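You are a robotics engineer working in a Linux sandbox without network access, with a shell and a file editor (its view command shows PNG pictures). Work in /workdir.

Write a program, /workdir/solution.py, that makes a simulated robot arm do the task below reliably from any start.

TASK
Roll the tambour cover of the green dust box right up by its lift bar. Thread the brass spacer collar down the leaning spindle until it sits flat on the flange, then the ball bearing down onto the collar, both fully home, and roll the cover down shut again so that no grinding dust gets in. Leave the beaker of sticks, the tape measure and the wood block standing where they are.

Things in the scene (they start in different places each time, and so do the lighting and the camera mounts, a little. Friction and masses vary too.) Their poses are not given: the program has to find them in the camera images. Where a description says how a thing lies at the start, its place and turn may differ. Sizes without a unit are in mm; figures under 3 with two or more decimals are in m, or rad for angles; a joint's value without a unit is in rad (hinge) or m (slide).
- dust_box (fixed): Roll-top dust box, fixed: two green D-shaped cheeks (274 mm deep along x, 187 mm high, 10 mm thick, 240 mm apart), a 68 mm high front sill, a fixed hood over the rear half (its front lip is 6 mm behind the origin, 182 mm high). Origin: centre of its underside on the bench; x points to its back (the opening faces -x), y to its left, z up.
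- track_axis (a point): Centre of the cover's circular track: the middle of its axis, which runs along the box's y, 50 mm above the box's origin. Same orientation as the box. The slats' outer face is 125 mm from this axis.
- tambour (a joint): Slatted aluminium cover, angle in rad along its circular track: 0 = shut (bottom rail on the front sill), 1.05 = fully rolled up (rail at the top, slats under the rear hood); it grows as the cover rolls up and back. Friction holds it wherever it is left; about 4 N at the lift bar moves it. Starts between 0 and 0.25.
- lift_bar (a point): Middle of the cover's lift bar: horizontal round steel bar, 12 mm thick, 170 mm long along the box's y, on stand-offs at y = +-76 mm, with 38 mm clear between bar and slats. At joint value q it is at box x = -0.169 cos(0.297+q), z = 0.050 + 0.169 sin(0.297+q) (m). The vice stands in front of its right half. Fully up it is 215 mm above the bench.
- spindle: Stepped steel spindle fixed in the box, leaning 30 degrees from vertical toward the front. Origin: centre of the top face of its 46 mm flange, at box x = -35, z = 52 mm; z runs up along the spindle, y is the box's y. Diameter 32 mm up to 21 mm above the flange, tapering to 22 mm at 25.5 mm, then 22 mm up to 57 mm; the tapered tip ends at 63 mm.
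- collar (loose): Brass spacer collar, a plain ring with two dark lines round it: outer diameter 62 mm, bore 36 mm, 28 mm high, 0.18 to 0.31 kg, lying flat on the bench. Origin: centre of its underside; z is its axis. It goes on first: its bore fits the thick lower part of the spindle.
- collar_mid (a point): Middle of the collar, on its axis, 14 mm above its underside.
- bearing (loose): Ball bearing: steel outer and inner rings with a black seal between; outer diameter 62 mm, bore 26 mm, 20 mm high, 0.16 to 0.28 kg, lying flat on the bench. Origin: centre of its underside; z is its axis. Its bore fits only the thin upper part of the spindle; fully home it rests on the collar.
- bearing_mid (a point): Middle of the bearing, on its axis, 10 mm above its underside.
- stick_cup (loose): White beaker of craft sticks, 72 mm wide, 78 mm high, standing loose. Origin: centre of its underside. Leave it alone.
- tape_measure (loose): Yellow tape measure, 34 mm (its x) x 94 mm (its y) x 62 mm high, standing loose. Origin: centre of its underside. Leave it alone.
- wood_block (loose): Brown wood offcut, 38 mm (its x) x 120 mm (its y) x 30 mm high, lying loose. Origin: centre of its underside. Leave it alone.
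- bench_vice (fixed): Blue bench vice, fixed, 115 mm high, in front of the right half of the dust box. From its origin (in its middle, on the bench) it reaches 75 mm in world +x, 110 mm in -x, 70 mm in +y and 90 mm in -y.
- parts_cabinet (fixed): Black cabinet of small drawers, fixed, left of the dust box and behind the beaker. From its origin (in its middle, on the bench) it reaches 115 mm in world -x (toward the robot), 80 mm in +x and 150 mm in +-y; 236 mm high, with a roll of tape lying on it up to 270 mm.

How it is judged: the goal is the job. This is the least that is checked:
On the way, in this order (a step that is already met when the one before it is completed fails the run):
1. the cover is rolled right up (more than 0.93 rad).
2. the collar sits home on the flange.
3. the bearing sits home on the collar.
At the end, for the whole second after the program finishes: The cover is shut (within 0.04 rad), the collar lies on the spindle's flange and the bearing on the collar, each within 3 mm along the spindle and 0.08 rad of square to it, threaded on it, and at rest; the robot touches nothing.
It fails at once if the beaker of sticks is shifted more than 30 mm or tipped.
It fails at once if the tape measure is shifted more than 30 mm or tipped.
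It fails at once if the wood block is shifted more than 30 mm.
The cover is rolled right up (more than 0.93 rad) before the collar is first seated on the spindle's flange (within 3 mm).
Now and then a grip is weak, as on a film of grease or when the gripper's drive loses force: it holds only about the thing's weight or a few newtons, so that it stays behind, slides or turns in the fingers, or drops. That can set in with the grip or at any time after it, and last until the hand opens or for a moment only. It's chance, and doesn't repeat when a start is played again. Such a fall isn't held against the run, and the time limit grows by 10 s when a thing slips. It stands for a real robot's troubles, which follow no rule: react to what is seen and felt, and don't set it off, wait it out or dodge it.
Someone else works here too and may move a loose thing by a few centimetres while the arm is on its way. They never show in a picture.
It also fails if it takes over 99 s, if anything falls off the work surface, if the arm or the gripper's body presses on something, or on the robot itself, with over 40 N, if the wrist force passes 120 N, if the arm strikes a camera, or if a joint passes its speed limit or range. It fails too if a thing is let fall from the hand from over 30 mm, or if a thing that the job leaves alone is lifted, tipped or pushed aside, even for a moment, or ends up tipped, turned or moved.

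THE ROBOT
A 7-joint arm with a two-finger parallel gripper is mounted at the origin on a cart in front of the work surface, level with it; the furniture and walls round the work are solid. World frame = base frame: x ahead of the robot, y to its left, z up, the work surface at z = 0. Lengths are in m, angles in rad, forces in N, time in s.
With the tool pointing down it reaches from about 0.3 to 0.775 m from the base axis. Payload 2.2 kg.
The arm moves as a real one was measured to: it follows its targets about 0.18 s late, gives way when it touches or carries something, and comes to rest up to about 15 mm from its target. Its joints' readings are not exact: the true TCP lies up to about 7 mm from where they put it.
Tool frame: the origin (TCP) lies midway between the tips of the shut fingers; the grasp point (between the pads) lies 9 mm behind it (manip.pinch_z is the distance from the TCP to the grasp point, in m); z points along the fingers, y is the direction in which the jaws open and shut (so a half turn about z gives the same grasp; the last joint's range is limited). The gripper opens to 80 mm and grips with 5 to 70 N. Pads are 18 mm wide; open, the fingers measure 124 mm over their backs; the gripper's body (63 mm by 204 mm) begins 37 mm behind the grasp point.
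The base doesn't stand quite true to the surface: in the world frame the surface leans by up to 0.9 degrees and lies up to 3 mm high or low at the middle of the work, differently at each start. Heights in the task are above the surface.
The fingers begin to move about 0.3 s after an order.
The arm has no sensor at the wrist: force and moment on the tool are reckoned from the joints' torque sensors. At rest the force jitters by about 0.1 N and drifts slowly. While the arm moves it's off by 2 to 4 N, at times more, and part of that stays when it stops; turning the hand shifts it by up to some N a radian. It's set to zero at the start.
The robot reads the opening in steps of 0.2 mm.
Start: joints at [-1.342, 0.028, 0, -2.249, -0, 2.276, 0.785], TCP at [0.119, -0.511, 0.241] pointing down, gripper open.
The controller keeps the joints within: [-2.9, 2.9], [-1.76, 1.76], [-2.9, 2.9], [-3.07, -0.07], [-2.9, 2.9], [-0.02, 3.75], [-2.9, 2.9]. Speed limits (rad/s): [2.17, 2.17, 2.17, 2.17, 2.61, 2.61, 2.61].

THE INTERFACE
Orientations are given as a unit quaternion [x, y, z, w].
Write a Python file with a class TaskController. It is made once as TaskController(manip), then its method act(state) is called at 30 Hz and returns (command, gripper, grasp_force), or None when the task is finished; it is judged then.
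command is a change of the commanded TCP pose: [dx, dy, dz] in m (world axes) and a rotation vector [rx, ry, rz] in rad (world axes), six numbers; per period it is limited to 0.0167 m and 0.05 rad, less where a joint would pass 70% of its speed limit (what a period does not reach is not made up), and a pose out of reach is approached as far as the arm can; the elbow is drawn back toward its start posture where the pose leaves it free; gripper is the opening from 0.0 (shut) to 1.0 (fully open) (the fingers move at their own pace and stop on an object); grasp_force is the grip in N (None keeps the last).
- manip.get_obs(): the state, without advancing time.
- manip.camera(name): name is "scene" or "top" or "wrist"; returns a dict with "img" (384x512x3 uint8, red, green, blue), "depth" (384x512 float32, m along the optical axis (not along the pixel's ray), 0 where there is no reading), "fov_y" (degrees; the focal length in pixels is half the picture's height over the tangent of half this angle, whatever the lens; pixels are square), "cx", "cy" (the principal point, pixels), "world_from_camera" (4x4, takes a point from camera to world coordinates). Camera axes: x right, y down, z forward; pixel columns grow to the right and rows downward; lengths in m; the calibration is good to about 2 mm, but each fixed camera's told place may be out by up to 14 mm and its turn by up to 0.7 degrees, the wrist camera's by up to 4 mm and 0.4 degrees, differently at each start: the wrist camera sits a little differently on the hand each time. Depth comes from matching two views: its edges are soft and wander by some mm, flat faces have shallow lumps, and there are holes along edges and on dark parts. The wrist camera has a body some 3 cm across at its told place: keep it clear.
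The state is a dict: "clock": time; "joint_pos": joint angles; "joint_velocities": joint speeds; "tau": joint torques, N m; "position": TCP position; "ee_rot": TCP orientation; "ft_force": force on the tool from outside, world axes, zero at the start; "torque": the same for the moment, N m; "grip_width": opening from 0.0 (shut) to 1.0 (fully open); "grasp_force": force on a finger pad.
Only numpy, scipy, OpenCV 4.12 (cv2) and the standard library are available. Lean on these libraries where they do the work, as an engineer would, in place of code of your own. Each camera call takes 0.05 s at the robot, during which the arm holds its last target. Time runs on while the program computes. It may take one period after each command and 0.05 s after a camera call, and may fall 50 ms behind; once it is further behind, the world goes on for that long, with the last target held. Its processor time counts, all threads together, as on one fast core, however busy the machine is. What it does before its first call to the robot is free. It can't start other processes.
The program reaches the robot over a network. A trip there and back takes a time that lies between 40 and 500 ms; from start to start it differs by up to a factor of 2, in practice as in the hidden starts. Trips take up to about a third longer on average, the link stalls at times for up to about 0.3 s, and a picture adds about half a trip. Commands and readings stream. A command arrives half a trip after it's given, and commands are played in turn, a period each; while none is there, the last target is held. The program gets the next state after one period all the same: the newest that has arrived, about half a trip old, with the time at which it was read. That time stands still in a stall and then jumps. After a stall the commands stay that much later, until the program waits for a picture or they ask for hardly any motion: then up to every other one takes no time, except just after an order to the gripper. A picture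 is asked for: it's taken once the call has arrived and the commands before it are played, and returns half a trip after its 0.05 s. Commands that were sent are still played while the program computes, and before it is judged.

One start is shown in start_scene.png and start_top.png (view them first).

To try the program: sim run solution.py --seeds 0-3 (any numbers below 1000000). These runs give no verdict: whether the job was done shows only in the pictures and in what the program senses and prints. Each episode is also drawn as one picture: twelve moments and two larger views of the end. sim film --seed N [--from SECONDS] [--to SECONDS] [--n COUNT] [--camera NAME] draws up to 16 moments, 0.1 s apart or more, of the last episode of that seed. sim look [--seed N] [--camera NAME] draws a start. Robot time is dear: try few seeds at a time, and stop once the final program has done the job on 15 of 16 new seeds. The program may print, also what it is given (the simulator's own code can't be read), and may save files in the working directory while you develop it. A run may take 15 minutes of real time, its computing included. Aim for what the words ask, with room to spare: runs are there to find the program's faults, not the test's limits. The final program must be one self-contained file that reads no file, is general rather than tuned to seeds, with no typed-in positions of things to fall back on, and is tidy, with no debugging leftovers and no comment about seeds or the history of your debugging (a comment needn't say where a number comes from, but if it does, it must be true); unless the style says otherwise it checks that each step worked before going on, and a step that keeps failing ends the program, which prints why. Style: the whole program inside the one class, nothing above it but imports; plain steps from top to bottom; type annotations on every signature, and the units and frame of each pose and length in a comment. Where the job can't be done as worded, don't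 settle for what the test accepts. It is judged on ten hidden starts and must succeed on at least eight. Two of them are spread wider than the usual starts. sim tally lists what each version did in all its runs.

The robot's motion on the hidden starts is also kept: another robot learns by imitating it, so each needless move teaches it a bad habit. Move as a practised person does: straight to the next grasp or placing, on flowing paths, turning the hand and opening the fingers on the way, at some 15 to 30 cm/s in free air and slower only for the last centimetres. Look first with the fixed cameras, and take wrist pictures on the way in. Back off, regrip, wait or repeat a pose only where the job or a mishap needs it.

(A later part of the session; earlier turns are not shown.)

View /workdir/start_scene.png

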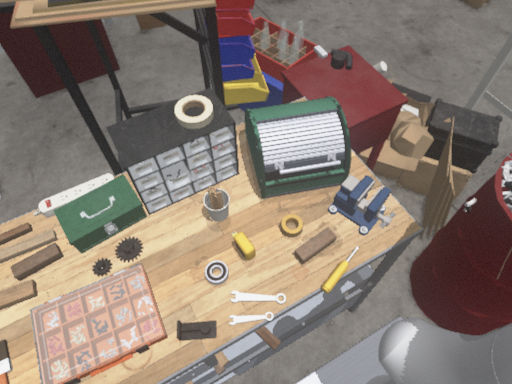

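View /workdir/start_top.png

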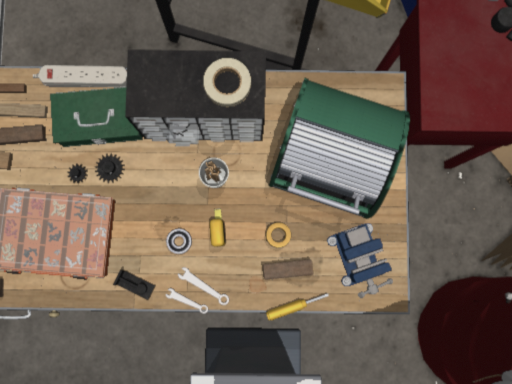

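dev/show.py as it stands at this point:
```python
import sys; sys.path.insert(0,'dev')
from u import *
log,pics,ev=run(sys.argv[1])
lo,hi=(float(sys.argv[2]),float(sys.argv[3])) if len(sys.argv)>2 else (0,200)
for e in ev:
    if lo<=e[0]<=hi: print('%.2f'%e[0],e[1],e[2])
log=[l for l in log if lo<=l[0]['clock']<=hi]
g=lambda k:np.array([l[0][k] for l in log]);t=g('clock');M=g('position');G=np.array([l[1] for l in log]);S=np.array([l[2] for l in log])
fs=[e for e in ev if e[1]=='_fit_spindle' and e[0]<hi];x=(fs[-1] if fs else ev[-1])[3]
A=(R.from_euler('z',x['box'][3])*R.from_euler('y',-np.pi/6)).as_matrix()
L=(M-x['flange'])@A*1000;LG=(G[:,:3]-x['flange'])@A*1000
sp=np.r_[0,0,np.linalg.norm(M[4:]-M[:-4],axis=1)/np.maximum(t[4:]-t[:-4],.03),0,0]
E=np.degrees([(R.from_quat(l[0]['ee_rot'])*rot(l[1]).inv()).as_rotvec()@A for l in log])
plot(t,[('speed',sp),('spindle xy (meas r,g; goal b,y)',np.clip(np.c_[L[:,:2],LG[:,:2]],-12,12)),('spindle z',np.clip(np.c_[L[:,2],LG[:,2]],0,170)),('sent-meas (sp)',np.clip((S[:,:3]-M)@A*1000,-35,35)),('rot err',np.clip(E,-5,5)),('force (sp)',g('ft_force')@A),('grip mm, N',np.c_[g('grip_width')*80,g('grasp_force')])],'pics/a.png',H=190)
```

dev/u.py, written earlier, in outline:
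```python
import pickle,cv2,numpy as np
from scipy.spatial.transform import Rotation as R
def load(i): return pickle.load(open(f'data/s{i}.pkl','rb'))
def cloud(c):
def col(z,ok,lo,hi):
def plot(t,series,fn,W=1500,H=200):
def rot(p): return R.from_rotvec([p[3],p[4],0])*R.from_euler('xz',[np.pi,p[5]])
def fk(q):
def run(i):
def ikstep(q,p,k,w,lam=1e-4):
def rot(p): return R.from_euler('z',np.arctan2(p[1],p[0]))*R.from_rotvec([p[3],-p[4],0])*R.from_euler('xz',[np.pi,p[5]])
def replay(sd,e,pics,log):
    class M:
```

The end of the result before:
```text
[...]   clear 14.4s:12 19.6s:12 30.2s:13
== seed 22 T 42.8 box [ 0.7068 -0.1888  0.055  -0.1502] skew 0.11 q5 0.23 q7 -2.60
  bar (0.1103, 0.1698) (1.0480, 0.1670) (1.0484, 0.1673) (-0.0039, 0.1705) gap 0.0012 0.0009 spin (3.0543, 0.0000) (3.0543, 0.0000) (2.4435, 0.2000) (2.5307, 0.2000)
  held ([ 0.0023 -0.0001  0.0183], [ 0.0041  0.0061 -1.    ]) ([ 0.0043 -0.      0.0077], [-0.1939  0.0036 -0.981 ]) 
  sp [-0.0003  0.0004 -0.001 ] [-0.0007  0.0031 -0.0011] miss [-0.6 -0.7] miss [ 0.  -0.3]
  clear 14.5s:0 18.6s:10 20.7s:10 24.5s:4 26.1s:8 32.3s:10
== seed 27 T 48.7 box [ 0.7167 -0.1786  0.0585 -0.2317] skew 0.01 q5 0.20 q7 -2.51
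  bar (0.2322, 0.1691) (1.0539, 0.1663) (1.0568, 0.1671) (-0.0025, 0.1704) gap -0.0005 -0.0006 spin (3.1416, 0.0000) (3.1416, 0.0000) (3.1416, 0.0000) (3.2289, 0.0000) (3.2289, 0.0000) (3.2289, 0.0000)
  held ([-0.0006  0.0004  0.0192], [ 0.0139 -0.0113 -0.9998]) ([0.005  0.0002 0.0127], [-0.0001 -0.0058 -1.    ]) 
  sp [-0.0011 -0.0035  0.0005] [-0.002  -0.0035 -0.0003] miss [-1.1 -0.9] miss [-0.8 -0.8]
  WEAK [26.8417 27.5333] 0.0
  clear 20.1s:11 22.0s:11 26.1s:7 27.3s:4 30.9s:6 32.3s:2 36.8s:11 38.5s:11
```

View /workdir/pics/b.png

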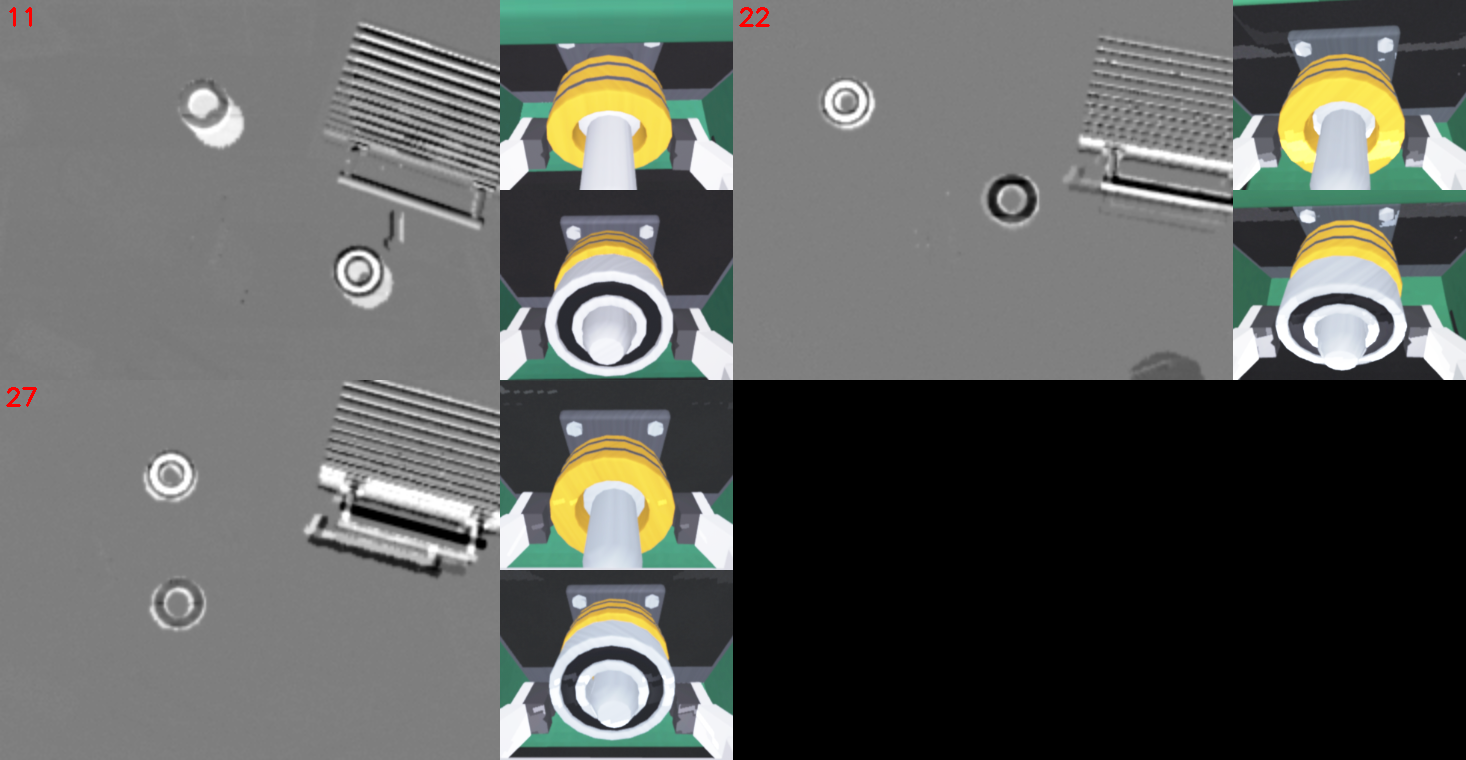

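```bash
cd /workdir; python3 dev/show.py 27 24 35; cat > dev/lift.py <<'E'
import sys; sys.path[:0]=['dev']
from u import *
for sd in sys.argv[1:]:
    log,pics,ev=run(sd);t=np.array([l[0]['clock'] for l in log]);M=np.array([l[0]['position'] for l in log])
    for e in ev:
        if e[1]=='_grip' and e[2].startswith('60'):
            i=np.searchsorted(t,e[0])-1;g=log[i][1];Rm=rot(g);L=Rm.inv().apply(M-g[:3])*1000;o=[]
            for sg,hs in((-1,(70,40,20,6)),(1,(10,30,50,70,100))):
                for h in hs:
                    k=i
                    while -L[k,2]<h and abs(k-i)<90:k+=sg
                    o.append('%d:(%d,%d|%d)'%(h,L[k,0],L[k,1],100*(Rm.inv()*R.from_quat(log[k][0]['ee_rot'])).as_rotvec()[2]))
                o.append('//')
            print(sd,'%.1f s%.1f'%(e[0],g[5]),*o)
E
python3 dev/lift.py 11 22 26 27 30
```

View /workdir/pics/a.png

```text
24.02 _find_ring _ bearing -> [0.644 0.14 ] 
24.02 _fit_ring _ bearing [0.644 0.14  0.   ] [0. 0. 1.] -> ([ 0.6466  0.1412 -0.0006], [ 0.0066 -0.0001  1.    ], 0.9281) 
24.02 _plan_ring_grip bearing [0.6466 0.1412] 3.1416 (0.0000, 0.0000, 0.1000, 0.2000, -0.0800) -> (3.2289, 0.0000) 
26.56 _grip 60.0000 -> None 
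26.56 _take _ [0.6466 0.1412 0.015  0.     0.     3.2289] -> None 
26.56 _pick bearing -> None 
27.96 _find_ring _ bearing -> [0.644 0.138] 
27.96 _search bearing -> None 
27.96 _plan_ring_grip bearing [0.644 0.138] 3.1416 (0.0000, 0.1000, 0.2000, -0.0800) -> (3.2289, 0.0000) 
29.02 _find_ring _ bearing -> [0.644 0.138] 
29.02 _fit_ring _ bearing [0.644 0.138 0.   ] [0. 0. 1.] -> ([ 0.6471  0.1398 -0.0007], [ 0.0034 -0.002   1.    ], 0.9534) 
29.02 _plan_ring_grip bearing [0.6471 0.1398] 3.2289 (0.0000, 0.0000, 0.1000, 0.2000, -0.0800) -> (3.2289, 0.0000) 
31.50 _grip 60.0000 -> None 
31.50 _take _ [0.6471 0.1398 0.0151 0.     0.     3.2289] -> None 
31.50 _pick bearing -> None 
34.04 _carry _ -> None 
34.04 _fit_ring _ bearing [ 0.    -0.     0.007] [-0.  0. -1.] -> ([0.005  0.0002 0.0127], [-0.0001 -0.0058 -1.    ], 0.9680) 
34.04 _held_ring _ bearing -> ([0.005  0.0002 0.0127], [-0.0001 -0.0058 -1.    ]) 
34.04 _fit_spindle _ bearing -> None [-0.002  -0.0035 -0.0003]
11 13.6 s3.2 70:(6,-3|0) 40:(5,0|0) 20:(3,0|0) 6:(0,0|0) // 10:(-8,-1|0) 30:(-13,-1|0) 50:(-17,-2|0) 70:(-19,-3|0) 100:(-19,-3|0) //
11 24.6 s3.1 70:(3,0|0) 40:(4,0|0) 20:(2,0|0) 6:(0,0|0) // 10:(-4,1|0) 30:(-9,2|-1) 50:(-11,2|-2) 70:(-15,1|-2) 100:(-16,1|-1) //
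22 13.8 s3.1 70:(5,0|0) 40:(4,0|0) 20:(2,0|0) 6:(0,0|0) // 10:(-4,0|0) 30:(-8,-1|0) 50:(-10,-1|1) 70:(-11,-1|1) 100:(-12,-1|2) //
22 25.7 s2.5 70:(-2,2|3) 40:(4,-2|2) 20:(5,-3|1) 6:(0,0|0) // 10:(-6,4|0) 30:(-11,9|0) 50:(-13,10|-1) 70:(-14,11|-1) 100:(-14,10|-1) //
26 13.4 s2.8 70:(5,0|-9) 40:(3,1|-3) 20:(2,2|-1) 6:(0,0|0) // 10:(-4,1|0) 30:(-8,3|0) 50:(-10,3|0) 70:(-12,4|0) 100:(-13,4|0) //
26 25.1 s2.7 70:(0,-3|-3) 40:(2,-3|-1) 20:(4,-1|-1) 6:(0,0|0) // 10:(-4,2|1) 30:(-11,3|1) 50:(-12,3|1) 70:(-14,3|1) 100:(-13,3|1) //
27 14.3 s3.1 70:(-6,-2|0) 40:(-2,0|-2) 20:(0,-3|-1) 6:(3,-2|-1) // 10:(-3,-1|1) 30:(-7,-2|2) 50:(-9,-2|2) 70:(-11,-2|2) 100:(-12,-3|2) //
27 26.6 s3.2 70:(-4,0|4) 40:(-1,-1|3) 20:(0,0|2) 6:(2,0|0) // 10:(-2,-1|0) 30:(-7,-2|0) 50:(-9,-2|0) 70:(-11,-2|0) 100:(-11,-2|0) //
27 31.5 s3.2 70:(5,0|0) 40:(8,0|0) 20:(6,0|0) 6:(1,0|0) // 10:(-2,-1|0) 30:(-6,-2|0) 50:(-8,-1|0) 70:(-11,-1|0) 100:(-12,-1|0) //
30 13.7 s3.1 70:(10,1|3) 40:(5,0|1) 20:(3,0|0) 6:(0,0|0) // 10:(-5,-1|0) 30:(-9,-3|0) 50:(-11,-3|0) 70:(-13,-3|0) 100:(-13,-3|0) //
30 25.9 s1.9 70:(0,0|0) 40:(0,-3|0) 20:(1,-5|0) 6:(0,-1|0) // 10:(-2,5|0) 30:(-3,8|0) 50:(-5,11|0) 70:(-6,12|0) 100:(-6,12|0) //
```

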